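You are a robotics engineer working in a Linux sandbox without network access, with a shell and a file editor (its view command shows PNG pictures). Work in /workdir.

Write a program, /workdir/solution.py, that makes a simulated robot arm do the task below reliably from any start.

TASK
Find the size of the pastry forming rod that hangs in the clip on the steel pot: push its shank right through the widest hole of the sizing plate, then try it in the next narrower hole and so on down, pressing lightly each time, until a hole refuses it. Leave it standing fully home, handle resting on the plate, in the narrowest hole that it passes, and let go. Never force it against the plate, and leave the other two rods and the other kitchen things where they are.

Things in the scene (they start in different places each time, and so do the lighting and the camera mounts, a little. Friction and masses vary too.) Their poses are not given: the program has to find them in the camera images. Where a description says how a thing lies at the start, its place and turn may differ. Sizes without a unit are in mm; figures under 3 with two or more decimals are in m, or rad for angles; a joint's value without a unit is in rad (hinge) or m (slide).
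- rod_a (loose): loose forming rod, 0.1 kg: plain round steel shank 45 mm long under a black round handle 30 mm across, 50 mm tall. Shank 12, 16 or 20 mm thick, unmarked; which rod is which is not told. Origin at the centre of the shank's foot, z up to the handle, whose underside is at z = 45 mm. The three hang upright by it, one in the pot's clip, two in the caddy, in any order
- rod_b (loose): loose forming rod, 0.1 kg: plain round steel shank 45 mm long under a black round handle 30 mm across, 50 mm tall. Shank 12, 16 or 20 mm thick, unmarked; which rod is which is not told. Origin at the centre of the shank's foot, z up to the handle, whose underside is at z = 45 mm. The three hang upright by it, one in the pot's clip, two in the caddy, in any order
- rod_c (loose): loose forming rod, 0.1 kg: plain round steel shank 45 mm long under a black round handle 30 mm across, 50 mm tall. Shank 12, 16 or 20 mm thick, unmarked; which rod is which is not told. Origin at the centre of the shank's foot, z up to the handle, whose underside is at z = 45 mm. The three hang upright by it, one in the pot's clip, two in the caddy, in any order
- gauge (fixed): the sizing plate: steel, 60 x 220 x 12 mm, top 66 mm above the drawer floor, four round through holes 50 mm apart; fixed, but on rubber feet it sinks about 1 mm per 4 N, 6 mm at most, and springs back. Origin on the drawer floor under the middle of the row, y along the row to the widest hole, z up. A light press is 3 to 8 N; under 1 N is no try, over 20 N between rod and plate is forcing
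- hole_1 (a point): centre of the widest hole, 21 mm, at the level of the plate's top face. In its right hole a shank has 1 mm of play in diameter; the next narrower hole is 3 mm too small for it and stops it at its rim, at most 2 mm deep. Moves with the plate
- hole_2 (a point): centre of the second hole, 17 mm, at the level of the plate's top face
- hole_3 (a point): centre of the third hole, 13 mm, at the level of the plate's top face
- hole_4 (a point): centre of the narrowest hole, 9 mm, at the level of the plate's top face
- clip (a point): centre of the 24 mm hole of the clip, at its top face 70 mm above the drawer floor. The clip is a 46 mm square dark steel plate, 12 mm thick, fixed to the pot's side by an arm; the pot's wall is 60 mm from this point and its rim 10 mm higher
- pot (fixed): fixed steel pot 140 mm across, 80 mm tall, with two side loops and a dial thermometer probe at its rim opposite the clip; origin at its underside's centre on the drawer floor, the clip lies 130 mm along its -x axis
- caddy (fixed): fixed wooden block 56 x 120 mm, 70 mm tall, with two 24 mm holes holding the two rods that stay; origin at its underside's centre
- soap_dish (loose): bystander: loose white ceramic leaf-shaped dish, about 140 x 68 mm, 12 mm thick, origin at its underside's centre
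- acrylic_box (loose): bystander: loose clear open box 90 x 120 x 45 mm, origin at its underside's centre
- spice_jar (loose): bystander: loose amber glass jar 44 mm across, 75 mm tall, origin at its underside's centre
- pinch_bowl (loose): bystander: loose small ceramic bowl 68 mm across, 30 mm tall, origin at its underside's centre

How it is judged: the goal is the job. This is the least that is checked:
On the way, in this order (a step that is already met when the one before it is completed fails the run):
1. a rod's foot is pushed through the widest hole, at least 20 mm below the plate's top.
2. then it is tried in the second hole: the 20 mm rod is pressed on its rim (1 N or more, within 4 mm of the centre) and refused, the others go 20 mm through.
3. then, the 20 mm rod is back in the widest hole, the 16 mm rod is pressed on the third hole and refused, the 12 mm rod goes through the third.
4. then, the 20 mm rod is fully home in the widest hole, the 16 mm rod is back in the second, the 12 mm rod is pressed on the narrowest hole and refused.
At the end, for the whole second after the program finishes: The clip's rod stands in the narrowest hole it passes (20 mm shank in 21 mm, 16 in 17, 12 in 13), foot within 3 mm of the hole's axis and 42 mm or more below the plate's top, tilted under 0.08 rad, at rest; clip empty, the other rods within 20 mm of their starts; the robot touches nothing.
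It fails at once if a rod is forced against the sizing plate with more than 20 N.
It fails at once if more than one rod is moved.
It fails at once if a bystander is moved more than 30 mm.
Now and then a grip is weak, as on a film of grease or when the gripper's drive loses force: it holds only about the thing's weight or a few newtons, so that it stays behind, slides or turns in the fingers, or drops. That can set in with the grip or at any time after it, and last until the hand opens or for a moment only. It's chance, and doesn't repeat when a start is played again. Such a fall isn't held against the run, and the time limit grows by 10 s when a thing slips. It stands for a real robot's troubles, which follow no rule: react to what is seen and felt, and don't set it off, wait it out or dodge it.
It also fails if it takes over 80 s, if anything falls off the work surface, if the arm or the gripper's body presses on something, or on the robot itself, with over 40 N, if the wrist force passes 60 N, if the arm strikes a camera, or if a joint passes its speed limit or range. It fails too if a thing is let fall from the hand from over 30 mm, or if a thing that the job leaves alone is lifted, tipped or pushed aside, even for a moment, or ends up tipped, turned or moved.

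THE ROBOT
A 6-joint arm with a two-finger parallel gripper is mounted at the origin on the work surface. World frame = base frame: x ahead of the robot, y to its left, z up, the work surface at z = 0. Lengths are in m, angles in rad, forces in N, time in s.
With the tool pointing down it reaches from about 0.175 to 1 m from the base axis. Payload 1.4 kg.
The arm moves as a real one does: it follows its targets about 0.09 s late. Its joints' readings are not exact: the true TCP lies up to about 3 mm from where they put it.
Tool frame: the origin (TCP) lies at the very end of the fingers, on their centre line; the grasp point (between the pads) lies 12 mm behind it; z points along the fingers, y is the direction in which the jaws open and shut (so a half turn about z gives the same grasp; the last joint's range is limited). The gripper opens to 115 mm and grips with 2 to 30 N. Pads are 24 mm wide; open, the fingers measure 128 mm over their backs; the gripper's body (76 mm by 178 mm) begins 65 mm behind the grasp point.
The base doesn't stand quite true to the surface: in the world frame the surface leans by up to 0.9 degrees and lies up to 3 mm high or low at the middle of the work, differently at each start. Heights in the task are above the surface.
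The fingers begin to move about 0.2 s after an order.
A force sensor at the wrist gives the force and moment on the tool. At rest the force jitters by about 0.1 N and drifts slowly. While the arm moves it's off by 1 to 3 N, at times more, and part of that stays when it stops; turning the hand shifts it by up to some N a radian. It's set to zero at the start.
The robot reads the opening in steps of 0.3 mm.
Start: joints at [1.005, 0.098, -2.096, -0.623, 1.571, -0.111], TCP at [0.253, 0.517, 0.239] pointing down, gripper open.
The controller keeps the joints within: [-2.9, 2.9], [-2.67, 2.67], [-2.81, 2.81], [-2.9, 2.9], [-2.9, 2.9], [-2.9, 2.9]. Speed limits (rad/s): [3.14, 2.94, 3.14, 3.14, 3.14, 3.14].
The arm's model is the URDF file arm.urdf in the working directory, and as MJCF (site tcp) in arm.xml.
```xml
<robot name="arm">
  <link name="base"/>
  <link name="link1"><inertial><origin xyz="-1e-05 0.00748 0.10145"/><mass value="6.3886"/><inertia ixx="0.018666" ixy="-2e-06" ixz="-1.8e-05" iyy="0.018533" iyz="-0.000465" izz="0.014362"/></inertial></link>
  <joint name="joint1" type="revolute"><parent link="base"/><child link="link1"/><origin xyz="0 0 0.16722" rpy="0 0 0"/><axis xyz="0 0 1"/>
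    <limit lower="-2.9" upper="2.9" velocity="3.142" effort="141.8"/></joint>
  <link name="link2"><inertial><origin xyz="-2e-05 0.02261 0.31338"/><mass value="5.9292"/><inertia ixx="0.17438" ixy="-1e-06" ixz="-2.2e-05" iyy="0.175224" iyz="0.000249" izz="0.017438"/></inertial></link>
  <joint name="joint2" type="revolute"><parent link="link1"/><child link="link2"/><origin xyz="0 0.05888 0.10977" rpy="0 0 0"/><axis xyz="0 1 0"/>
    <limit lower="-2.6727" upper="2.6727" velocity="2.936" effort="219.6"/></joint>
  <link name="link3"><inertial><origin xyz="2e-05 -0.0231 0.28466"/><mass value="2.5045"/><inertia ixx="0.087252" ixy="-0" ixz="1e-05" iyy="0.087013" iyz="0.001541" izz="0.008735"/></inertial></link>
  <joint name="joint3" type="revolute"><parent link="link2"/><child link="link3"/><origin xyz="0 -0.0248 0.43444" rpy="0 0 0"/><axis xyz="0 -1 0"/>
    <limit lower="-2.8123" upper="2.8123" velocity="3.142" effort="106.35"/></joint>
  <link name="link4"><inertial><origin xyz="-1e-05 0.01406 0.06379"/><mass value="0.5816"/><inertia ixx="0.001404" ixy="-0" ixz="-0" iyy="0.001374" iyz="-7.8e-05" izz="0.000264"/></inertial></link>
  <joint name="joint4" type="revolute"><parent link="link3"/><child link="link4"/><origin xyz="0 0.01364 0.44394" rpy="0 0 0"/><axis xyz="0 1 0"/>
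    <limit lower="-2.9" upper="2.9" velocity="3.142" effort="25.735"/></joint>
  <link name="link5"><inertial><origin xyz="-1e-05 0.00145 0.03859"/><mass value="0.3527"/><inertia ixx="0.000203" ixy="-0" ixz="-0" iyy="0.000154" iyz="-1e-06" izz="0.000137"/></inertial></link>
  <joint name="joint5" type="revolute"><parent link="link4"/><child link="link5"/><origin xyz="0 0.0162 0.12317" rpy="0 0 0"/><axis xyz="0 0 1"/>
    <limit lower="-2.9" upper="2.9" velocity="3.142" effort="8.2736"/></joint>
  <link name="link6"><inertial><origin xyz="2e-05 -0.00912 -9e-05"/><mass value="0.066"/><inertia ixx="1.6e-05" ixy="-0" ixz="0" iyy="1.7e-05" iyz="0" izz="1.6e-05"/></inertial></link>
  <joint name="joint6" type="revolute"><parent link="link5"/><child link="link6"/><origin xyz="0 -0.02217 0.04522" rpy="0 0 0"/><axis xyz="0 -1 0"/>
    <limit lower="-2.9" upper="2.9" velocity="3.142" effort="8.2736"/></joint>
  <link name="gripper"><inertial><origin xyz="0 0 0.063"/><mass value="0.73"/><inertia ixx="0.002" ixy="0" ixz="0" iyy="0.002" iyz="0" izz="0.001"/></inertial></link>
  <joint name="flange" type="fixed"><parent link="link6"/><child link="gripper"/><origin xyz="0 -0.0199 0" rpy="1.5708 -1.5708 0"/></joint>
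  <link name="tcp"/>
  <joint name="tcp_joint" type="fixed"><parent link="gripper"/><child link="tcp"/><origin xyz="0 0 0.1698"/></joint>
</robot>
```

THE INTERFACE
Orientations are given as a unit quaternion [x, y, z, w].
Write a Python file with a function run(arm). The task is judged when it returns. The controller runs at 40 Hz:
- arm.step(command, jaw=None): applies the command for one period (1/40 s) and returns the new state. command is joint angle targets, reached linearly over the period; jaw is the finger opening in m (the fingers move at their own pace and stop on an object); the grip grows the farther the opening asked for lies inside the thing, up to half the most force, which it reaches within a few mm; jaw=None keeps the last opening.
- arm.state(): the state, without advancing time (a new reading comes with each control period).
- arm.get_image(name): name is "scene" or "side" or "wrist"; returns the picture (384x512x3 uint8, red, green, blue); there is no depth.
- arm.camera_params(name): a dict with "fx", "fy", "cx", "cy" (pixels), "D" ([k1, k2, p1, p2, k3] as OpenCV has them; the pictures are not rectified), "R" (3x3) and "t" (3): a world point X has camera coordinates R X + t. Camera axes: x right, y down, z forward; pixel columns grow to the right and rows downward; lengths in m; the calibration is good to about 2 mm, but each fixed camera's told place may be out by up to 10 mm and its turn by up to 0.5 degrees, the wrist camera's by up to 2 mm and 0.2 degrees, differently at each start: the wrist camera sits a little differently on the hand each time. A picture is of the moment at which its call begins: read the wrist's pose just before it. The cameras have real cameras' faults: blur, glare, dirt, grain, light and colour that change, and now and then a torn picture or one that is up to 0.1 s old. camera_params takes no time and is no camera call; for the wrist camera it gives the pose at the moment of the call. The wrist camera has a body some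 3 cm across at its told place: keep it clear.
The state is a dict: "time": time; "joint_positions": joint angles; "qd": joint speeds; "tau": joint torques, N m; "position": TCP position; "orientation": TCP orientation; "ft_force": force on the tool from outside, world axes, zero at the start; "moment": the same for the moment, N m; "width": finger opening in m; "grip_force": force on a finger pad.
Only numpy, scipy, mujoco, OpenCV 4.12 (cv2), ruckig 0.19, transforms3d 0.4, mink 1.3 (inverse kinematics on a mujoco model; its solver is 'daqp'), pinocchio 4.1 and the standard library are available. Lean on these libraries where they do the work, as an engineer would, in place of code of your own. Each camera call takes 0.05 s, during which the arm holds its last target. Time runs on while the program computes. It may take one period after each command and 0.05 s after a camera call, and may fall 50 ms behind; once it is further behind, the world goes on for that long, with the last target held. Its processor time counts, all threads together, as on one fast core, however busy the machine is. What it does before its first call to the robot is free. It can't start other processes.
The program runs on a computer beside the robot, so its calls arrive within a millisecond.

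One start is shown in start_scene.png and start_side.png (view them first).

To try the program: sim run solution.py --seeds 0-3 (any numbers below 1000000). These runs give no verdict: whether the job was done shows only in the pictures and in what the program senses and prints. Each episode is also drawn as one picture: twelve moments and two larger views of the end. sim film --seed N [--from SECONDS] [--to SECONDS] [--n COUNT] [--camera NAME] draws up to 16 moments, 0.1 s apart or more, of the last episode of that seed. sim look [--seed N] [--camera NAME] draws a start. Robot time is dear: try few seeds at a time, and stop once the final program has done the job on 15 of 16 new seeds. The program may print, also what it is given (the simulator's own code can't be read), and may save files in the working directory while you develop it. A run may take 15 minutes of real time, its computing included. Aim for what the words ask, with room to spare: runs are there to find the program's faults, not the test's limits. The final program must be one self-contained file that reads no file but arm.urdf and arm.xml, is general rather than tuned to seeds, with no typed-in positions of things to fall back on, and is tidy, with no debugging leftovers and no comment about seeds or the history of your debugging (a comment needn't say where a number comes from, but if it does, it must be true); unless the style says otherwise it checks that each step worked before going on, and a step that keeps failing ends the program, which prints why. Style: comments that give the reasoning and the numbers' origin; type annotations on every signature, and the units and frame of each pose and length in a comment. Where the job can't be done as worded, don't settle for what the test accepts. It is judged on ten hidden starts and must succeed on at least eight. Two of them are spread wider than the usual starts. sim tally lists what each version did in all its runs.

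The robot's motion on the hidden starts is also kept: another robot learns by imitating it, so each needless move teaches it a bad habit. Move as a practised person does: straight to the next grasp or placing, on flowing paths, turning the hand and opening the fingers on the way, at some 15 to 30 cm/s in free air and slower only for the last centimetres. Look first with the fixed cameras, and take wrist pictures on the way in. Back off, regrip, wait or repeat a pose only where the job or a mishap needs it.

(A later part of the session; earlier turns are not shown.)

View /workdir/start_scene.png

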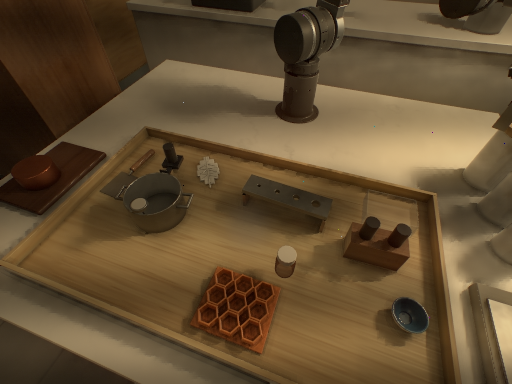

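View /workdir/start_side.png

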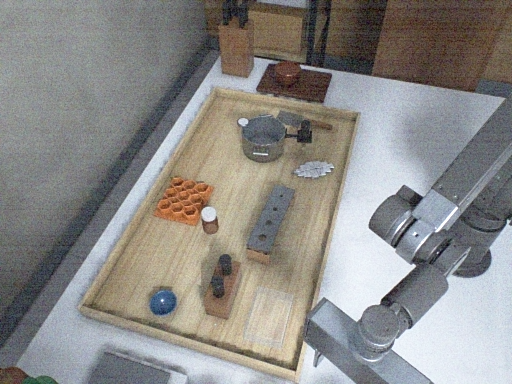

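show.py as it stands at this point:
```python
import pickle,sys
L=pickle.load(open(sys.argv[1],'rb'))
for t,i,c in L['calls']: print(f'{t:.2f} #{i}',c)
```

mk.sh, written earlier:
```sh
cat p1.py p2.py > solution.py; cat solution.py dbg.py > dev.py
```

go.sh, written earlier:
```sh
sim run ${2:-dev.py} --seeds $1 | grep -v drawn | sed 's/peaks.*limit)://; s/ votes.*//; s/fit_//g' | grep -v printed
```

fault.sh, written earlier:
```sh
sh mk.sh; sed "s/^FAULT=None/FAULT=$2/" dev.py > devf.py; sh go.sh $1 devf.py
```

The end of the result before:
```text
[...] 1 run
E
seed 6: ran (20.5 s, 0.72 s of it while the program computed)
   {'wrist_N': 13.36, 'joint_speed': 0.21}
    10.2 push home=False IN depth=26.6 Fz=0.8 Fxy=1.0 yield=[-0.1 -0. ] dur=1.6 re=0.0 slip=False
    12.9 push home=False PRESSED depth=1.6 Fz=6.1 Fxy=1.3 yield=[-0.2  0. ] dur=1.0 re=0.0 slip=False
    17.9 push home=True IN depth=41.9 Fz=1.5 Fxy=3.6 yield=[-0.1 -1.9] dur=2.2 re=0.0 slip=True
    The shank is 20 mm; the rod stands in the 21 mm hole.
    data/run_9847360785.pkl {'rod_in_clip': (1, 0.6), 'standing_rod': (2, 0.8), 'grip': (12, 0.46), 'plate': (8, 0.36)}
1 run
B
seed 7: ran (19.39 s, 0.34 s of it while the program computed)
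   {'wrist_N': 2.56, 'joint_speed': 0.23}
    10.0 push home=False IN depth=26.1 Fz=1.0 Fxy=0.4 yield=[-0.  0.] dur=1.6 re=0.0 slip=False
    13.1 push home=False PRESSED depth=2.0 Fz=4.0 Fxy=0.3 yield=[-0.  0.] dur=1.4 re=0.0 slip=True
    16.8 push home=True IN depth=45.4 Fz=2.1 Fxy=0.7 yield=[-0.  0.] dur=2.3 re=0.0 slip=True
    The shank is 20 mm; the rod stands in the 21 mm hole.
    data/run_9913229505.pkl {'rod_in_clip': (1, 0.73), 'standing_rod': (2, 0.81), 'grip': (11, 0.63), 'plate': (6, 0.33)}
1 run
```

```bash
cd /workdir; python3 - <<'E'
import pickle,numpy as np
np.set_printoptions(precision=1,suppress=True,linewidth=200)
L=pickle.load(open('data/run_9847360785.pkl','rb'))
for q,j,s in L['steps']:
    if np.linalg.norm(s['ft_force'])>5.5 and s['time']>13.2: print(round(s['time'],2),s['position']*1e3,s['ft_force'],s['moment']*10)
L=pickle.load(open('data/run_9913229505.pkl','rb'));S=[s for _,_,s in L['steps']]
t=np.array([s['time'] for s in S]);p=np.array([s['position'] for s in S]);T=np.arange(t[0],t[-1],.1);P=np.stack([np.interp(T,t,p[:,i]) for i in range(3)],1)
v=np.linalg.norm(np.diff(P,axis=0),axis=1)*1e3
for i in range(0,len(v),20): print(round(T[i],1),v[i:i+20].round().astype(int))
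E
python3 show.py data/run_9847360785.pkl | tail -12 | cut -c1-120; sh fault.sh 12 "('push',2,0.2,0.029965,99)"
```

```text
13.93 [443.1  77.8 154.8] [ 0.  -2.   5.1] [-4.1  0.7  0.4]
13.95 [443.2  79.  154.4] [-0.1 -2.1  6.6] [-4.6  0.8  0.3]
13.97 [443.4  79.9 153.9] [-0.5 -2.   7.4] [-5.   1.3  0.3]
14.0 [443.6  80.5 153.5] [-0.7 -2.   8.1] [-5.1  1.6  0.3]
14.03 [443.8  80.9 153.2] [-0.4 -2.4  9.2] [-5.7  1.7  0.2]
14.05 [443.9  81.1 153. ] [-0.5 -2.4 10. ] [-5.5  1.9  0.2]
14.07 [444.2  81.2 152.8] [-0.8 -2.6 10.2] [-5.3  2.   0.3]
14.1 [444.4  81.2 152.6] [-1.  -2.4 11.2] [-5.1  2.2  0.2]
14.12 [444.7  81.2 152.5] [-0.6 -2.4 11.5] [-5.3  2.1  0.2]
14.15 [445.   81.2 152.3] [-0.7 -2.  12.6] [-4.4  2.2  0.3]
14.18 [445.2  81.2 152.1] [-0.6 -1.8 13. ] [-4.6  2.3  0.3]
14.2 [445.3  81.3 152. ] [-0.7 -1.4 13.3] [-3.4  2.3  0.2]
14.22 [445.3  81.3 151.9] [-0.7 -1.6 13.3] [-3.5  2.3  0.3]
14.25 [445.3  81.3 151.8] [-0.7 -1.7 13.4] [-3.4  2.3  0.3]
14.38 [445.4  81.3 151.9] [-0.8 -1.5 13.4] [-3.5  2.2  0.3]
14.41 [445.4  81.3 151.9] [-0.8 -1.5 13.3] [-3.5  2.3  0.2]
14.43 [445.4  81.3 151.9] [-0.6 -1.5 13.1] [-3.5  2.3  0.3]
14.46 [445.3  81.3 151.9] [-0.7 -1.3 13. ] [-3.5  2.2  0.2]
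14.48 [445.2  81.3 152. ] [-0.5 -1.5 12.6] [-3.3  2.1  0.2]
14.51 [445.   81.3 152.1] [-0.7 -1.6 11.9] [-3.6  2.1  0.3]
14.53 [444.8  81.4 152.4] [-0.7 -2.1 10.8] [-4.2  2.1  0.3]
14.56 [444.7  81.6 152.8] [-0.6 -2.5  9.6] [-5.2  2.1  0.3]
14.58 [444.6  81.8 153.2] [-0.3 -2.5  8. ] [-5.2  1.8  0.2]
14.61 [444.5  82.2 153.6] [-0.1 -2.3  6.3] [-4.2  1.5  0.3]
0.5 [ 1  3  8 16 23 27 28 28 28 28 28 28 28 28 28 28 28 28 28 28]
2.5 [28 28 28 28 28 28 28 25 20 12  5  1  3  8 12 15 15 11  6  2]
4.5 [ 1  1  0  0  0  0  2  7 12 16 17 13  7  2  5 12 20 25 28 28]
6.5 [28 28 28 28 28 28 28 28 28 27 23 16  7  1  2  4  6  5  2  0]
8.5 [ 0  1  4  3  1  1  1  1  1  1  1  2  3  6  7  4  1  3  7 10]
10.5 [12 10  2  3  7 13 14 10  5  1  2  1  0  1  4  4  1  1  1  1]
12.5 [ 1  1  1  1  0  0  0  0  2  5  7  5  2  6 11 14 12  6  2  0]
14.5 [0 2 4 3 1 1 1 1 1 1 1 1 3 5 4 5 7 6 4 1]
16.5 [ 1  1  2  1  0  0  0  0  2  7 12 16 16 12  6]
12.88 #9 push home=False PRESSED depth=1.6 Fz=6.1 Fxy=1.3 yield=[-0.2  0. ] dur=1.0 re=0.0 slip=False votes=[2.8 0.8 0.6
13.22 #10 fit_grip [-0.8 -1.5  8.4 26.2 -1.9] foot [ -2.6  -1.7 -61.6] q=0.77 [62. 12.  8.]
14.25 #11 fit_grip [ -1.4  -3.2  -7.9  48.1 -67.7] foot [ -4.8  -7.9 -77.6] q=0.48 [17. 29.  9.]
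14.25 #11 fit_plate [432.6   4.5  72.8 -95.7   6.1 -10. ] q=0.77
15.01 #12 fit_grip [ -1.2  -2.9  -8.4  26.7 -69.9] foot [ -3.   -7.8 -78.2] q=0.73 [23. 21. 21.]
15.01 #12 fit_plate [432.5   4.4  75.7 -92.7   6.9 -11.8] q=0.75
15.51 #13 fit_grip [ -1.1  -3.1  -8.   32.2 -72.2] foot [ -3.3  -8.1 -77.8] q=0.71 [69.  4. 15.]
15.51 #13 fit_plate [432.5   4.3  75.7 -95.5   8.8 -12.3] q=0.79
16.88 #14 fit_grip [ -1.4  -3.   -8.2  44.3 -73. ] foot [ -4.5  -8.1 -77.9] q=0.49 [36. 21. 19.]
17.92 #15 fit_grip [ -1.6  -3.2  -8.4  51.2 -75.3] foot [ -5.1  -8.4 -78.1] q=0.46 [40. 19. 36.]
17.92 #15 push home=True IN depth=41.9 Fz=1.5 Fxy=3.6 yield=[-0.1 -1.9] dur=2.2 re=0.0 slip=True votes=[3.8 1.3 1.1]
19.15 #16 fit_standing_rod [441.2  79.5  76.3] d=[1.5 0.5 1.5] q=0.84
seed 12: ran (30.86 s, 0.46 s of it while the program computed)
   {'wrist_N': 4.79, 'joint_speed': 0.23}
    10.2 push home=False IN depth=24.9 Fz=0.9 Fxy=0.4 yield=[-0.  0.] dur=1.6 re=0.0 slip=False
    13.0 push home=False SLID depth=1.1 Fz=2.5 Fxy=0.2 yield=[-0.3  0.1] dur=1.3 re=1.0 slip=True
    14.8 push home=True SLID depth=2.8 Fz=1.8 Fxy=0.3 yield=[ 1.2 -0.3] dur=0.9 re=-3.0 slip=True
    14.8 s: the rod moved in the fingers; taking a fresh hold
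    18.4 push home=True PRESSED depth=2.0 Fz=5.8 Fxy=0.7 yield=[-0.6  0.2] dur=1.1 re=-1.3 slip=False
    21.7 push home=True IN depth=47.7 Fz=2.3 Fxy=0.7 yield=[-0.1  0. ] dur=2.4 re=-1.3 slip=False
    24.6 push home=False PRESSED depth=2.1 Fz=5.7 Fxy=0.9 yield=[-0.7  0.2] dur=1.2 re=0.8 slip=False
    28.3 push home=True IN depth=45.9 Fz=2.1 Fxy=0.4 yield=[0. 0.] dur=2.3 re=0.8 slip=False
    The shank is 20 mm; the rod stands in the 21 mm hole.
    data/run_12055929.pkl {'rod_in_clip': (1, 0.68), 'standing_rod': (3, 0.7), 'grip': (20, 0.57), 'plate': (9, 0.26)}
1 run
```

```bash
cd /workdir && cat mk.sh go.sh && cat -n p2.py
```

```bash
cd /workdir && cat -n p1.py
```

```text
cat p1.py p2.py > solution.py; cat solution.py dbg.py > dev.py
sim run ${2:-dev.py} --seeds $1 | grep -v drawn | sed 's/peaks.*limit)://; s/ votes.*//; s/fit_//g' | grep -v printed
     1	# --------------------------------------------------------------------------------- motion
     2	
     3	FREE_SPEED = 0.28  # m/s
     4	TURN_SPEED = 1.2  # rad/s
     5	ACCELERATION, JERK = 0.8, 4.0  # m/s2, m/s3; gentle, since the arm rings at about 2 Hz
     6	# Measured: the TCP strays by about this times its acceleration (s2), so the command leads by it.
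     7	INERTIA_LEAD = np.array([0.001, 0.001, 0.004, 0.0, 0.0])
     8	SENSOR_Z = 0.17  # hand frame z of the flange, to which the moments are referred, m
     9	JAW_OPEN, JAW_SHUT = 0.058, 0.018  # m; 14 mm beside the handle, and far enough inside it for full force
    10	EMPTY_WIDTH = 0.024  # m; fingers closer than this hold no handle
    11	SNAG_FORCE = 3.5  # N, sideways; the hand's own inertia shows as well under 1 N
    12	
    13	
    14	class Stroke:
    15	    """A straight jerk-limited change of the hand pose. Overlapping strokes add up to curves."""
    16	
    17	    def __init__(self, change: Array, speed: float) -> None:
    18	        length = max(np.linalg.norm(change[:3]), np.abs(change[3:]).max() * speed / TURN_SPEED, 1e-6)
    19	        request = ruckig.InputParameter(1)
    20	        request.current_position, request.target_position = [0.0], [length]
    21	        request.max_velocity, request.max_acceleration, request.max_jerk = [speed], [ACCELERATION], [JERK]
    22	        self.profile = ruckig.Trajectory(1)
    23	        ruckig.Ruckig(1).calculate(request, self.profile)
    24	        self.direction = change / length
    25	        self.time = self.covered = 0.0
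    26	
    27	    @property
    28	    def remaining(self) -> float:
    29	        return self.profile.duration - self.time
    30	
    31	    def advance(self, seconds: float) -> tuple[Array, Array]:
    32	        """The change of pose over this time, and the acceleration at its end."""
    33	        self.time = min(self.time + seconds, self.profile.duration)
    34	        (covered,), _, (acceleration,) = self.profile.at_time(self.time)
    35	        step, self.covered = covered - self.covered, covered
    36	        return self.direction * step, self.direction * acceleration
    37	
    38	
    39	class Robot:
    40	    """The arm, steered in hand poses; it watches the held rod in every period."""
    41	
    42	    def __init__(self, arm: Any) -> None:
    43	        model = mujoco.MjModel.from_xml_path("arm.xml")
    44	        self.kinematics = mink.Configuration(model)
    45	        self.task = mink.FrameTask("tcp", "site", position_cost=1.0, orientation_cost=0.3)
    46	        self.limits = [mink.ConfigurationLimit(model, min_distance_from_limits=0.03)]
    47	        self.arm = arm
    48	        self.state = arm.state()
    49	        self.history = deque([self.state], maxlen=5)
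    50	        self.kinematics.update(self.state["joint_positions"])
    51	        origin, axes = self.hand()
    52	        self.pose = np.array([*origin, np.arctan2(axes[1, 0], axes[0, 0]), 0.0])  # as ordered now
    53	        self.goal = self.pose.copy()  # where the running strokes end
    54	        self.strokes: list[Stroke] = []
    55	        self.jaw: float | None = None
    56	        self.holding = False
    57	        self.free_moment: Array | None = None  # set while the rod should touch nothing, N m
    58	
    59	    def hand(self) -> tuple[Array, Array]:
    60	        """The measured hand frame: origin (world, m) and axes as columns."""
    61	        return self.state["position"], Rotation.from_quat(self.state["orientation"]).as_matrix() * (1, -1, -1)
    62	
    63	    def _joints_for(self, pose: Array) -> Array:
    64	        """Joint angles (rad) for a hand pose close to the last one."""
    65	        axes = mink.SO3.from_matrix(turn(*pose[3:]) * (1, -1, -1))
    66	        self.task.set_target(mink.SE3.from_rotation_and_translation(axes, pose[:3]))
    67	        for _ in range(2):
    68	            velocity = mink.solve_ik(self.kinematics, [self.task], DT, "daqp", damping=1e-6, limits=self.limits)
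    69	            self.kinematics.integrate_inplace(velocity, DT)
    70	        if np.linalg.norm(self.task.compute_error(self.kinematics)) > 0.02:
    71	            raise Failure("the arm cannot reach the pose it needs")
    72	        return self.kinematics.q
    73	
    74	    def _command(self, rate: float) -> None:
    75	        """Sends one period's targets, the strokes running at a share of their speed."""
    76	        lead = np.zeros(5)
    77	        for stroke in self.strokes:
    78	            step, acceleration = stroke.advance(DT * rate)
    79	            self.pose += step
    80	            lead += INERTIA_LEAD * acceleration * rate
    81	        self.strokes = [s for s in self.strokes if s.remaining > 1e-9]
    82	        self.state = self.arm.step(self._joints_for(self.pose + lead), self.jaw)
    83	        self.history.append(self.state)
    84	
    85	    def tick(self) -> None:
    86	        """One control period."""
    87	        self._command(1.0)
    88	        if self.holding and self.state["width"] < EMPTY_WIDTH:
    89	            self.holding, self.free_moment = False, None
    90	            self.brake(10)
    91	            raise RodLost
    92	        if self.free_moment is not None:
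    93	            moment = self.state["moment"] - self.free_moment
    94	            if np.linalg.norm(moment[:2]) > SNAG_FORCE * (SENSOR_Z - FOOT_Z):
    95	                self.free_moment = None
    96	                self.brake(2)
    97	                self.nudge(self.state["position"] - self.pose[:3])  # take the load off
    98	                raise Snagged
    99	
   100	    def brake(self, periods: int) -> None:
   101	        """Brings the running strokes to a stop on their path."""
   102	        for rate in np.linspace(1, 0, periods + 1)[1:]:
   103	            self._command(rate)
   104	        self.strokes, self.goal = [], self.pose.copy()
   105	
   106	    def move_to(self, pose: Array, speed: float = FREE_SPEED) -> None:
   107	        """Starts a stroke that, with those still running, ends at a hand pose."""
   108	        self.strokes.append(Stroke(pose - self.goal, speed))
   109	        self.goal = np.array(pose)
   110	
   111	    def move_by(self, change: Vector, speed: float = FREE_SPEED) -> None:
   112	        """Starts a stroke that shifts the goal, world, m."""
   113	        self.move_to(self.goal + (*change, 0, 0), speed)
   114	
   115	    def nudge(self, change: Vector) -> None:
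   116	        """Shifts the ordered pose at once, by a period's worth of motion, world, m."""
   117	        self.pose[:3] += change
   118	        self.goal[:3] += change
   119	
   120	    def finish(self, early: float = 0.0) -> None:
   121	        """Runs until the strokes have `early` s left; a stroke started then rounds the corner."""
   122	        while any(s.remaining > early for s in self.strokes):
   123	            self.tick()
   124	
   125	    def wait_until(self, done: Callable[[], bool], seconds: float) -> bool:
   126	        """Runs until a condition holds, or the time is up; says which."""
   127	        for _ in range(round(seconds / DT)):
   128	            if done():
   129	                return True
   130	            self.tick()
   131	        return done()
   132	
   133	    def wait(self, seconds: float) -> None:
   134	        for _ in range(round(seconds / DT)):
   135	            self.tick()
   136	
   137	    def settle(self) -> None:
   138	        """Finishes the strokes and lets the arm come near enough to rest for a picture."""
   139	        self.finish()
   140	        self.wait_until(lambda: np.abs(self.drift()).max() < 0.002, 0.4)
   141	
   142	    def drift(self) -> Array:
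   143	        """The TCP's motion over the last 0.1 s, the most a picture can be late; world, m."""
   144	        return self.history[-1]["position"] - self.history[0]["position"]
   145	
   146	    def wrench(self) -> Array:
   147	        """Force (N) and moment (N m), world axes, averaged over the last 0.1 s."""
   148	        return np.mean([np.r_[s["ft_force"], s["moment"]] for s in self.history], 0)
   149	
   150	    def look(self, camera: str) -> View:
   151	        """A picture in the world frame; `state` is of the same moment."""
   152	        self.state = self.arm.state()
   153	        params = self.arm.camera_params(camera)
   154	        return View(self.arm.get_image(camera), params)
   155	
   156	
   157	# -------------------------------------------------------------------------------- the job
   158	
   159	GRIP_HEIGHT = 0.016  # m of handle left below the fingertips, so that they stay off the plate
   160	LOOK_HEIGHT = HANDLE_LENGTH + 0.035  # m, TCP above a handle's underside while looking for it
   161	ABOVE_ALL = FLOOR + 0.145  # m; the tallest things, the caddy's handles, end 120 mm above the floor
   162	CARRY_GAP, HOP_GAP, HOVER_GAP = 0.030, 0.018, 0.011  # m under the foot
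   163	THROUGH_DEPTH = 0.028  # m; through the 12 mm plate and well past the 20 mm that are asked for
   164	TOUCH_FORCE, LIGHT_PRESS, PRESS_FORCE = 1.3, 3.0, 5.0  # N; a light press is 3 to 8
   165	# Plate and arm together yield 1 mm per 3 N and the arm lags 0.09 s: this speed adds 3.5 N to a touch.
   166	TOUCH_SPEED = 0.013  # m/s
   167	PRESS_GAIN, YIELD_GAIN = 0.0025, 0.0009  # m/s per N, downwards and sideways; low enough for that lag
   168	# Tries at a hole that looks wide enough, world x, y, m. The chamfers catch about 1.5 mm, and the
   169	# second try has the benefit of the first one's touch.
   170	SEARCH_OFFSETS = ((0, 0), (0, 0), (-0.002, 0), (0.002, 0), (0, 0.002), (0, -0.002))
   171	# Measured by touch for each shank: how much nearer to the camera the foot is than it looks, m.
   172	USUAL_RANGE_ERROR = (-0.0012, 0.0009, 0.0002)
   173	SLIP_SLIDE, SLIP_TURN = 0.003, 0.06  # m, rad; smaller changes of the grip may be the fit's noise
   174	PAD_HALF_WIDTH, FINGER_THICKNESS = 0.012, 0.007  # m
   175	PINCH_LENGTH = 0.016  # m of a lying handle between the pads; short, so that the rod can swing down
   176	# Measured: the grip (N) under which such a rod swings but still hangs on, and the grip per jaw travel (N/m).
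   177	SWING_GRIP, GRIP_STIFFNESS = 1.2, 20000.0
   178	MAX_WRIST_TURN = 2.75  # rad; the last joint's range is 2.9
   179	MAX_MISHAPS = 6
   180	
   181	
   182	class Push(Enum):
   183	    """How a push into a hole ended."""
   184	    IN = auto()  # as deep as was asked
   185	    PRESSED = auto()  # stopped by the rim, under a light press
   186	    SLID = auto()  # stopped by the rim, but the grip gave way under less than a light press
   187	
   188	
   189	class Job:
   190	    """The task's steps, and what is known of the things. Places are in the world frame, m."""
   191	
   192	    def __init__(self, robot: Robot) -> None:
   193	        self.robot = robot
   194	        self.passed = -1  # index of the narrowest hole passed so far
   195	        self.refused = False  # whether the next one has refused the rod
   196	        self.mishaps = 0
   197	        self.grip = Grip(np.zeros(5))
   198	        self.slipped = False  # whether the rod has moved in the fingers since they closed
   199	        self.shank_matches = np.zeros(len(SHANK_DIAMETERS))  # summed over the pictures
   200	        self.sight_line = UP  # unit vector from the foot to the wrist camera, hand frame
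   201	        self.range_error = 0.0  # m along that line, found by touch; glare changes the handle's apparent size
   202	        self.plate_seen = False  # by the wrist camera
   203	        self.survey()
   204	        self.socket = self.clip  # centre of the rim of the hole that the rod is, or was last, at
   205	        self.in_socket = True  # rather than on its rim
   206	
   207	    def run(self) -> None:
   208	        """Works down the row until a hole refuses the rod, then leaves it in the last one passed."""
   209	        self.fetch_from_clip()
   210	        while True:
   211	            try:
   212	                if not self.robot.holding:
   213	                    self.recover()
   214	                if not self.refused:
   215	                    self.try_next_hole()
   216	                    continue
   217	                self.enter(self.passed, home=True)
   218	                if self.let_go():
   219	                    break
   220	                self.note_mishap("the rod was let go but is not seen standing home")
   221	            except Snagged:
   222	                self.note_mishap("the rod caught on something")
   223	            except RodLost:
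   224	                self.note_mishap("the rod slipped out of the fingers")
   225	        print(f"The shank is {SHANK_DIAMETERS[self.passed] * 1000:.0f} mm; "
   226	              f"the rod stands in the {HOLE_DIAMETERS[self.passed] * 1000:.0f} mm hole.")
   227	
   228	    def note_mishap(self, what: str) -> None:
   229	        print(f"{self.robot.state['time']:.1f} s: {what}")
   230	        self.mishaps += 1
   231	        if self.mishaps > MAX_MISHAPS:
   232	            raise Failure(f"too many mishaps; the last: {what}")
   233	
   234	    # ---- seeing
   235	
   236	    def survey(self) -> None:
   237	        """Finds the plate and the clip's rod with the fixed cameras."""
   238	        for _ in range(3):
   239	            views = [self.robot.look(name) for name in ("scene", "side")]
   240	            plate_score, centre, yaw = survey_plate(views)
   241	            pot_score, _, pot_cells = survey_pot(views)
   242	            handles = [survey_handles(view) for view in views]
   243	            by_the_pot = [np.where(abs(distance_from(cell) - CLIP_TO_POT) < 0.020, h, h.min())
   244	                          for h, cell in zip(handles, pot_cells)]
   245	            rod_score, rod, rod_cells = joint_peak(views, by_the_pot)
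   246	            if plate_score > 0.35 and pot_score > 0.2 and rod_score > 0.8:  # about 40 % of the usual scores
   247	                break
   248	        else:
   249	            raise Failure("the fixed cameras do not show the plate, the pot and its rod")
   250	        self.first_views = views
   251	        self.plate = Plate(np.array([*centre, FLOOR + PLATE_TOP, yaw, 0.0, 0.0]))
   252	        self.clip = np.array([*rod, FLOOR + CLIP_TOP])
   253	        # Whatever else looks half as much like a handle is given a wide berth (x, y of each cell).
   254	        own = np.mean([h[cell] for h, cell in zip(handles, rod_cells)])
   255	        others = (np.mean(handles, 0) > 0.5 * own) & (distance_from(rod_cells[0]) > 0.07)
   256	        self.other_handles = np.stack([GRID_X[others], GRID_Y[others]], 1)
   257	        # One yaw serves the whole job: jaws along the row, so that the camera sees the
   258	        # neighbouring holes beside the fingers, and the camera on the side away from the base.
< truncated lines 261-480 >
... 478	                robot.brake(3)
   479	                robot.move_to(self.pose_for_foot(np.array([*start[:2], self.foot_at(robot.goal)[2]])))
   480	                robot.settle()
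   481	                self.push(home=True)
   482	                self.regrip()
   483	        raise Failure("the rod keeps sliding when it is lifted")
   484	
   485	    def line_up(self, hole: int, offset: Vector) -> None:
   486	        """Brings the foot just above a hole, plus an offset (world x, y, m)."""
   487	        robot = self.robot
   488	
   489	        def above(gap: float) -> Array:
   490	            return self.pose_for_foot(self.plate.hole(hole) + (*offset, gap))
   491	
   492	        robot.free_moment = robot.wrench()[3:]
   493	        robot.move_to(above(self.foot_at(robot.goal)[2] - self.plate.hole(hole)[2]))
   494	        if self.plate_seen:
   495	            robot.finish(early=0.3)
   496	        else:
   497	            robot.finish(early=0.15)
   498	            self.see_rod_and_plate()
   499	        for _ in range(3):
   500	            robot.move_to(above(HOVER_GAP), 0.12)
   501	            robot.finish()
   502	            robot.wait_until(lambda: (np.abs(robot.drift()) < (0.0005, 0.0005, 0.0015)).all(), 0.4)
   503	            self.see_rod_and_plate()
   504	            error = above(HOVER_GAP) - robot.goal
   505	            if np.linalg.norm(error[:3]) < 0.003 and abs(error[4]) < 0.01:
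   506	                break
   507	        robot.free_moment = None
   508	        robot.move_to(robot.goal + error * (1, 1, 0, 1, 1))  # runs on during the push
   509	
   510	    def contact_force(self, rest: Array) -> Array:
   511	        """Force on the foot (world, N), given the sensor's wrench without contact.
   512	
   513	        The sideways part comes from the moment, which is far less noisy than the force.
   514	        """
   515	        state = self.robot.state
   516	        up, moment = state["ft_force"][2] - rest[2], state["moment"] - rest[3:]
   517	        lever = self.robot.hand()[1] @ (self.foot_in_hand() - UP * SENSOR_Z)
   518	        return np.array([(moment[1] + lever[0] * up) / lever[2], (lever[1] * up - moment[0]) / lever[2], up])
   519	
   520	    def correct_range(self, touch_depth: float) -> None:
   521	        """Corrects the aim by the apparent depth (m) at which the foot first met the rim.
   522	
   523	        A picture fixes the direction to the foot much better than its distance, so a wrong
   524	        height means that the foot is misplaced along the line of sight.
   525	        """
   526	        error = touch_depth - 0.0008  # the feet and the chamfer give about that much before a touch is felt
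   527	        if abs(error) > 0.0007:
   528	            before = self.foot_at(self.robot.goal)
   529	            self.range_error = float(np.clip(self.range_error + error, -0.003, 0.003))
   530	            self.robot.move_by((before - self.foot_at(self.robot.goal)) * (1, 1, 0))
   531	
   532	    def push(self, home: bool) -> Push:
   533	        """Lowers the rod into its socket, through or fully home, with no more than a light press."""
   534	        robot, rim = self.robot, self.socket[2]
   535	        rest, speed, pressed_for = robot.wrench(), 0.0, 0.0
   536	        touch_depth: float | None = None  # where the present contact began
   537	        met_rim = checked = self.in_socket = False
   538	        for _ in range(round(8.0 / DT)):
   539	            force = self.contact_force(rest)
   540	            touching = force[2] > TOUCH_FORCE
   541	            if touching and not met_rim and abs(rim - self.foot()[2]) < 0.005:
   542	                met_rim, touch_depth = True, None
   543	                self.correct_range(rim - self.foot()[2])
   544	            depth = rim - self.foot()[2]
   545	            if depth < -0.004 and np.linalg.norm(force) < 0.7:  # follow the sensor's drift
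   546	                rest += 0.2 * (np.r_[robot.state["ft_force"], robot.state["moment"]] - rest)
   547	
   548	            # A grip that cannot even hold the rod's weight gives way unfelt, so a picture has the last word.
   549	            if self.deep_enough(home, touching):
   550	                self.see_grip()
   551	                self.in_socket = rim - self.foot()[2] > THROUGH_DEPTH - 0.006
   552	                return Push.IN if self.in_socket else Push.SLID
   553	            if self.slipped and not checked and depth > 0.010:
   554	                checked = True
   555	                if self.see_grip()[1] > 2 * SLIP_SLIDE:
   556	                    return Push.SLID
   557	                continue
   558	            pressed_for = pressed_for + DT if force[2] > LIGHT_PRESS else 0.0
   559	            if pressed_for > 0.24 and force[2] > PRESS_FORCE - 1 and robot.drift()[2] > -0.0003:
   560	                return Push.PRESSED
   561	            if not touching:
   562	                touch_depth = None
   563	            elif touch_depth is None:
   564	                touch_depth = depth
   565	            elif depth - touch_depth > 0.0035:
   566	                # More give than the rubber feet have: the rod rubs in the hole or slides in the fingers.
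   567	                touch_depth = None
   568	                if self.see_grip()[1] > SLIP_SLIDE / 2:
   569	                    self.slipped = True
   570	                    return Push.PRESSED if pressed_for > 0.24 else Push.SLID
   571	
   572	            if touching:
   573	                speed = max(PRESS_GAIN * (PRESS_FORCE - force[2]), -0.03)
   574	            else:
   575	                speed = min(descent_speed(rim - self.foot_at(robot.pose)[2], home), speed + 0.3 * DT)
   576	            # Giving way to the sideways force lets the chamfers centre the rod; 0.2 N is noise.
   577	            aside = np.sign(force[:2]) * np.clip(abs(force[:2]) - 0.2, 0, 6) * YIELD_GAIN * (depth > -0.003)
   578	            robot.nudge(np.array([*aside, -speed]) * DT)
   579	            robot.tick()
   580	        raise Failure("a push into a hole neither went in nor came to a stop")
   581	
   582	    def deep_enough(self, home: bool, touching: bool) -> bool:
   583	        """Whether a push has taken the shank through the plate or, if asked, the handle onto it."""
   584	        depth, pose = self.socket[2] - self.foot()[2], self.robot.pose
   585	        if not home:
   586	            return depth > THROUGH_DEPTH - 0.002
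   587	        # If the rod has slid far up, the fingers arrive first and it settles when they open.
   588	        fingers_low = pose[2] - PAD_HALF_WIDTH * abs(np.sin(pose[4])) < self.socket[2] + 0.003
   589	        return fingers_low or depth > SHANK_LENGTH + (-0.004 if touching else 0.004)
   590	
   591	    # ---- getting back a rod that has left the fingers
   592	
   593	    def recover(self) -> None:
   594	        """Takes the rod again, wherever it has come to rest."""
   595	        robot = self.robot
   596	        robot.jaw = JAW_OPEN
   597	        lost = robot.pose[:3].copy()
   598	        socket = min([self.clip, *map(self.plate.hole, range(len(HOLE_Y)))],
   599	                     key=lambda place: np.linalg.norm((place - lost)[:2]))
   600	        robot.move_by(UP * max(socket[2] + LOOK_HEIGHT - lost[2], 0.020))
   601	        if np.linalg.norm((socket - lost)[:2]) < 0.015:
   602	            robot.move_to(self.pose_over(socket, robot.goal[2] - socket[2]))
   603	            robot.settle()
   604	            for base in (socket, socket + UP * SHANK_LENGTH):  # home in the hole, or standing on its rim
   605	                seen = self.see_standing_rod(base, 24)
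   606	                if seen is not None:
   607	                    self.socket, self.in_socket = socket, base is socket
   608	                    self.grasp(seen)
   609	                    return
   610	        robot.move_to(np.array([*lost[:2], FLOOR + 0.24, self.yaw, 0.0]))  # out of the fixed cameras' way
   611	        for _ in range(2):
   612	            robot.settle()
   613	            views = [robot.look(name) for name in ("scene", "side")]
   614	            vantage = robot.goal.copy()
   615	            if any(self.pick_up_at(guess) for guess in survey_fallen_rod(self.first_views, views, lost)[:2]):
   616	                return
   617	            robot.move_to(vantage)  # it may still have been rolling
   618	        raise Failure("the rod fell and cannot be found")
   619	
   620	    def pick_up_at(self, guess: Array) -> bool:
   621	        """Looks for the fallen rod where its handle's middle is thought to be, and takes it if it is there."""
   622	        robot = self.robot
   623	        if (np.linalg.norm(self.other_handles - guess[:2], axis=1) < 0.020).any():
   624	            return False
   625	        # The camera nearly overhead, where the fingers hide nothing.
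   626	        robot.move_to(np.array([*(guess - 0.020 * turn(self.yaw)[:, 0])[:2], ABOVE_ALL, self.yaw, 0.0]))
   627	        robot.settle()
   628	        view = robot.look("wrist")
   629	        matcher = EdgeMatcher(view, view.edges())
   630	        plate, quality = fit_plate(matcher, self.plate, wide=True)
   631	        if quality >= SURE_FIT:
   632	            self.plate = plate
   633	        floor = self.plate.params[2] - PLATE_TOP
   634	        for surface in (floor, floor + PLATE_TOP) if self.plate.distance(guess) < 0.020 else (floor,):
   635	            middle, yaw, quality = fit_lying_rod(matcher, np.array([*guess[:2], surface + HANDLE_RADIUS]), self.shank)
   636	            if quality >= CLEAR_FIT:
   637	                self.pinch_lying_rod(middle, yaw)
   638	                self.swing_upright()
   639	                return True
   640	        base, quality = fit_standing_rod(matcher, np.array([*guess[:2], floor + SHANK_LENGTH]), 70)
   641	        if quality >= SURE_FIT:
   642	            self.grasp(base)
   643	        return robot.holding
   644	
   645	    def pinch_lying_rod(self, middle: Array, yaw: float) -> None:
   646	        """Grips the end of the lying handle, with the foot (at `yaw` from `middle`) on the camera's side."""
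   647	        robot = self.robot
   648	        arm_yaw = robot.state["joint_positions"][0]
   649	        yaw = arm_yaw + wrap(yaw - arm_yaw)
   650	        beyond = abs(yaw - arm_yaw) - MAX_WRIST_TURN
   651	        if beyond > 0:  # the foot points at the base, where the last joint cannot follow: turn the rod first
   652	            way = np.sign(yaw - arm_yaw)
   653	            self.grip_from_above(middle, yaw - way * np.pi)
   654	            robot.move_to(robot.goal + (0, 0, 0.001, -way * (beyond + 0.05), 0))
   655	            robot.settle()
   656	            self.open_hand()
   657	            robot.move_by(UP * (ABOVE_ALL - robot.goal[2]))
   658	            robot.finish(early=0.3)
   659	            yaw -= way * (beyond + 0.05)
   660	        self.grip_from_above(middle - turn(yaw)[:, 0] * (HANDLE_LENGTH / 2 + PAD_HALF_WIDTH - PINCH_LENGTH), yaw)
   661	
   662	    def grip_from_above(self, place: Array, yaw: float) -> None:
   663	        """Closes the fingers on a lying handle at a place on its axis, feeling for things in the way."""
   664	        robot, slack = self.robot, 0.007
   665	        robot.jaw = 2 * (HANDLE_RADIUS + slack)
   666	        if place[2] < self.plate.params[2]:  # use the slack beside the handle to keep a finger off the plate
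   667	            axes, back = turn(yaw), HANDLE_RADIUS + slack + FINGER_THICKNESS
   668	            corners = [axes @ (x, y, 0) for x in (-PAD_HALF_WIDTH, PAD_HALF_WIDTH) for y in (-back, back)]
   669	            place = max((place + axes[:, 1] * slack * share for share in (0, 0.4, -0.4, 0.8, -0.8)),
   670	                        key=lambda p: min(0.003, *(self.plate.distance(p + corner) for corner in corners)))
   671	        robot.move_to(np.array([*place[:2], robot.goal[2], yaw, 0.0]))
   672	        robot.settle()
   673	        rest = robot.wrench()
   674	        robot.move_by(UP * (place[2] - 0.009 - robot.goal[2]), 0.04)  # the tips end 6 mm off the surface
   675	        while robot.strokes:
   676	            robot.tick()
   677	            if robot.state["ft_force"][2] - rest[2] > 4:
   678	                robot.brake(1)
   679	                robot.nudge(UP * (robot.state["position"][2] + 0.002 - robot.pose[2]))
   680	        robot.settle()
   681	        if robot.pose[2] > place[2] - 0.002:
   682	            raise Failure("the rod fell where the hand cannot get at it")
   683	        if not self.close_hand():
   684	            raise Failure("the fingers missed the fallen rod")
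   685	
   686	    def swing_upright(self) -> None:
   687	        """Lifts the pinched end and eases the grip, so that the rod's weight swings its foot down.
   688	
   689	        The foot ends just above the surface. The hand's tilt makes up for the rest of the angle.
   690	        """
   691	        robot = self.robot
   692	        robot.move_by(UP * 0.075, 0.15)
   693	        for _ in range(3):
   694	            robot.jaw = robot.state["width"] - 0.0004
   695	            robot.settle()
   696	            for _ in range(10):
   697	                if robot.state["grip_force"] < SWING_GRIP + 0.15:
   698	                    break
   699	                robot.jaw += 0.8 * (robot.state["grip_force"] - SWING_GRIP) / GRIP_STIFFNESS
   700	                robot.wait(0.35)  # the fingers' delay
   701	            robot.wait(0.3)
   702	            if not self.close_hand():
   703	                raise RodLost
   704	            # It now hangs roughly like this (hand frame, m and rad); the picture gives the exact pose.
   705	            self.grip, self.slipped = Grip(np.array([0.012, self.grip.params[1], -0.008, -0.4, 0.0])), True
   706	            self.see_grip(swung=True)
   707	            if self.grip.pitch < 0.05:
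   708	                return
   709	            # It swung past upright, where the handle hides the foot: lean the hand and let it swing back.
   710	            robot.move_to(robot.goal + (0, 0, 0.005, 0, 0.4))
   711	        raise Failure("the fallen rod cannot be swung upright")
   712	
   713	
   714	def descent_speed(depth: float, home: bool) -> float:
   715	    """Speed (m/s) with the foot `depth` m below a rim: slow where the foot or the handle can meet the plate."""
   716	    past_the_rim = np.interp(depth, (-0.009, -0.003, 0.006, 0.013), (0.04, TOUCH_SPEED, TOUCH_SPEED, 0.06))
   717	    left = max((SHANK_LENGTH - 0.004 if home else THROUGH_DEPTH) - depth, 0.0)
   718	    return float(min(past_the_rim, np.sqrt(TOUCH_SPEED ** 2 + 2 * 0.2 * left)))  # braking at 0.2 m/s2
   719	
   720	
   721	def run(arm: Any) -> None:
   722	    """Does the job, or prints why it could not be done."""
   723	    try:
   724	        Job(Robot(arm)).run()
   725	    except Failure as failure:
   726	        print(f"Stopped: {failure}.")
```

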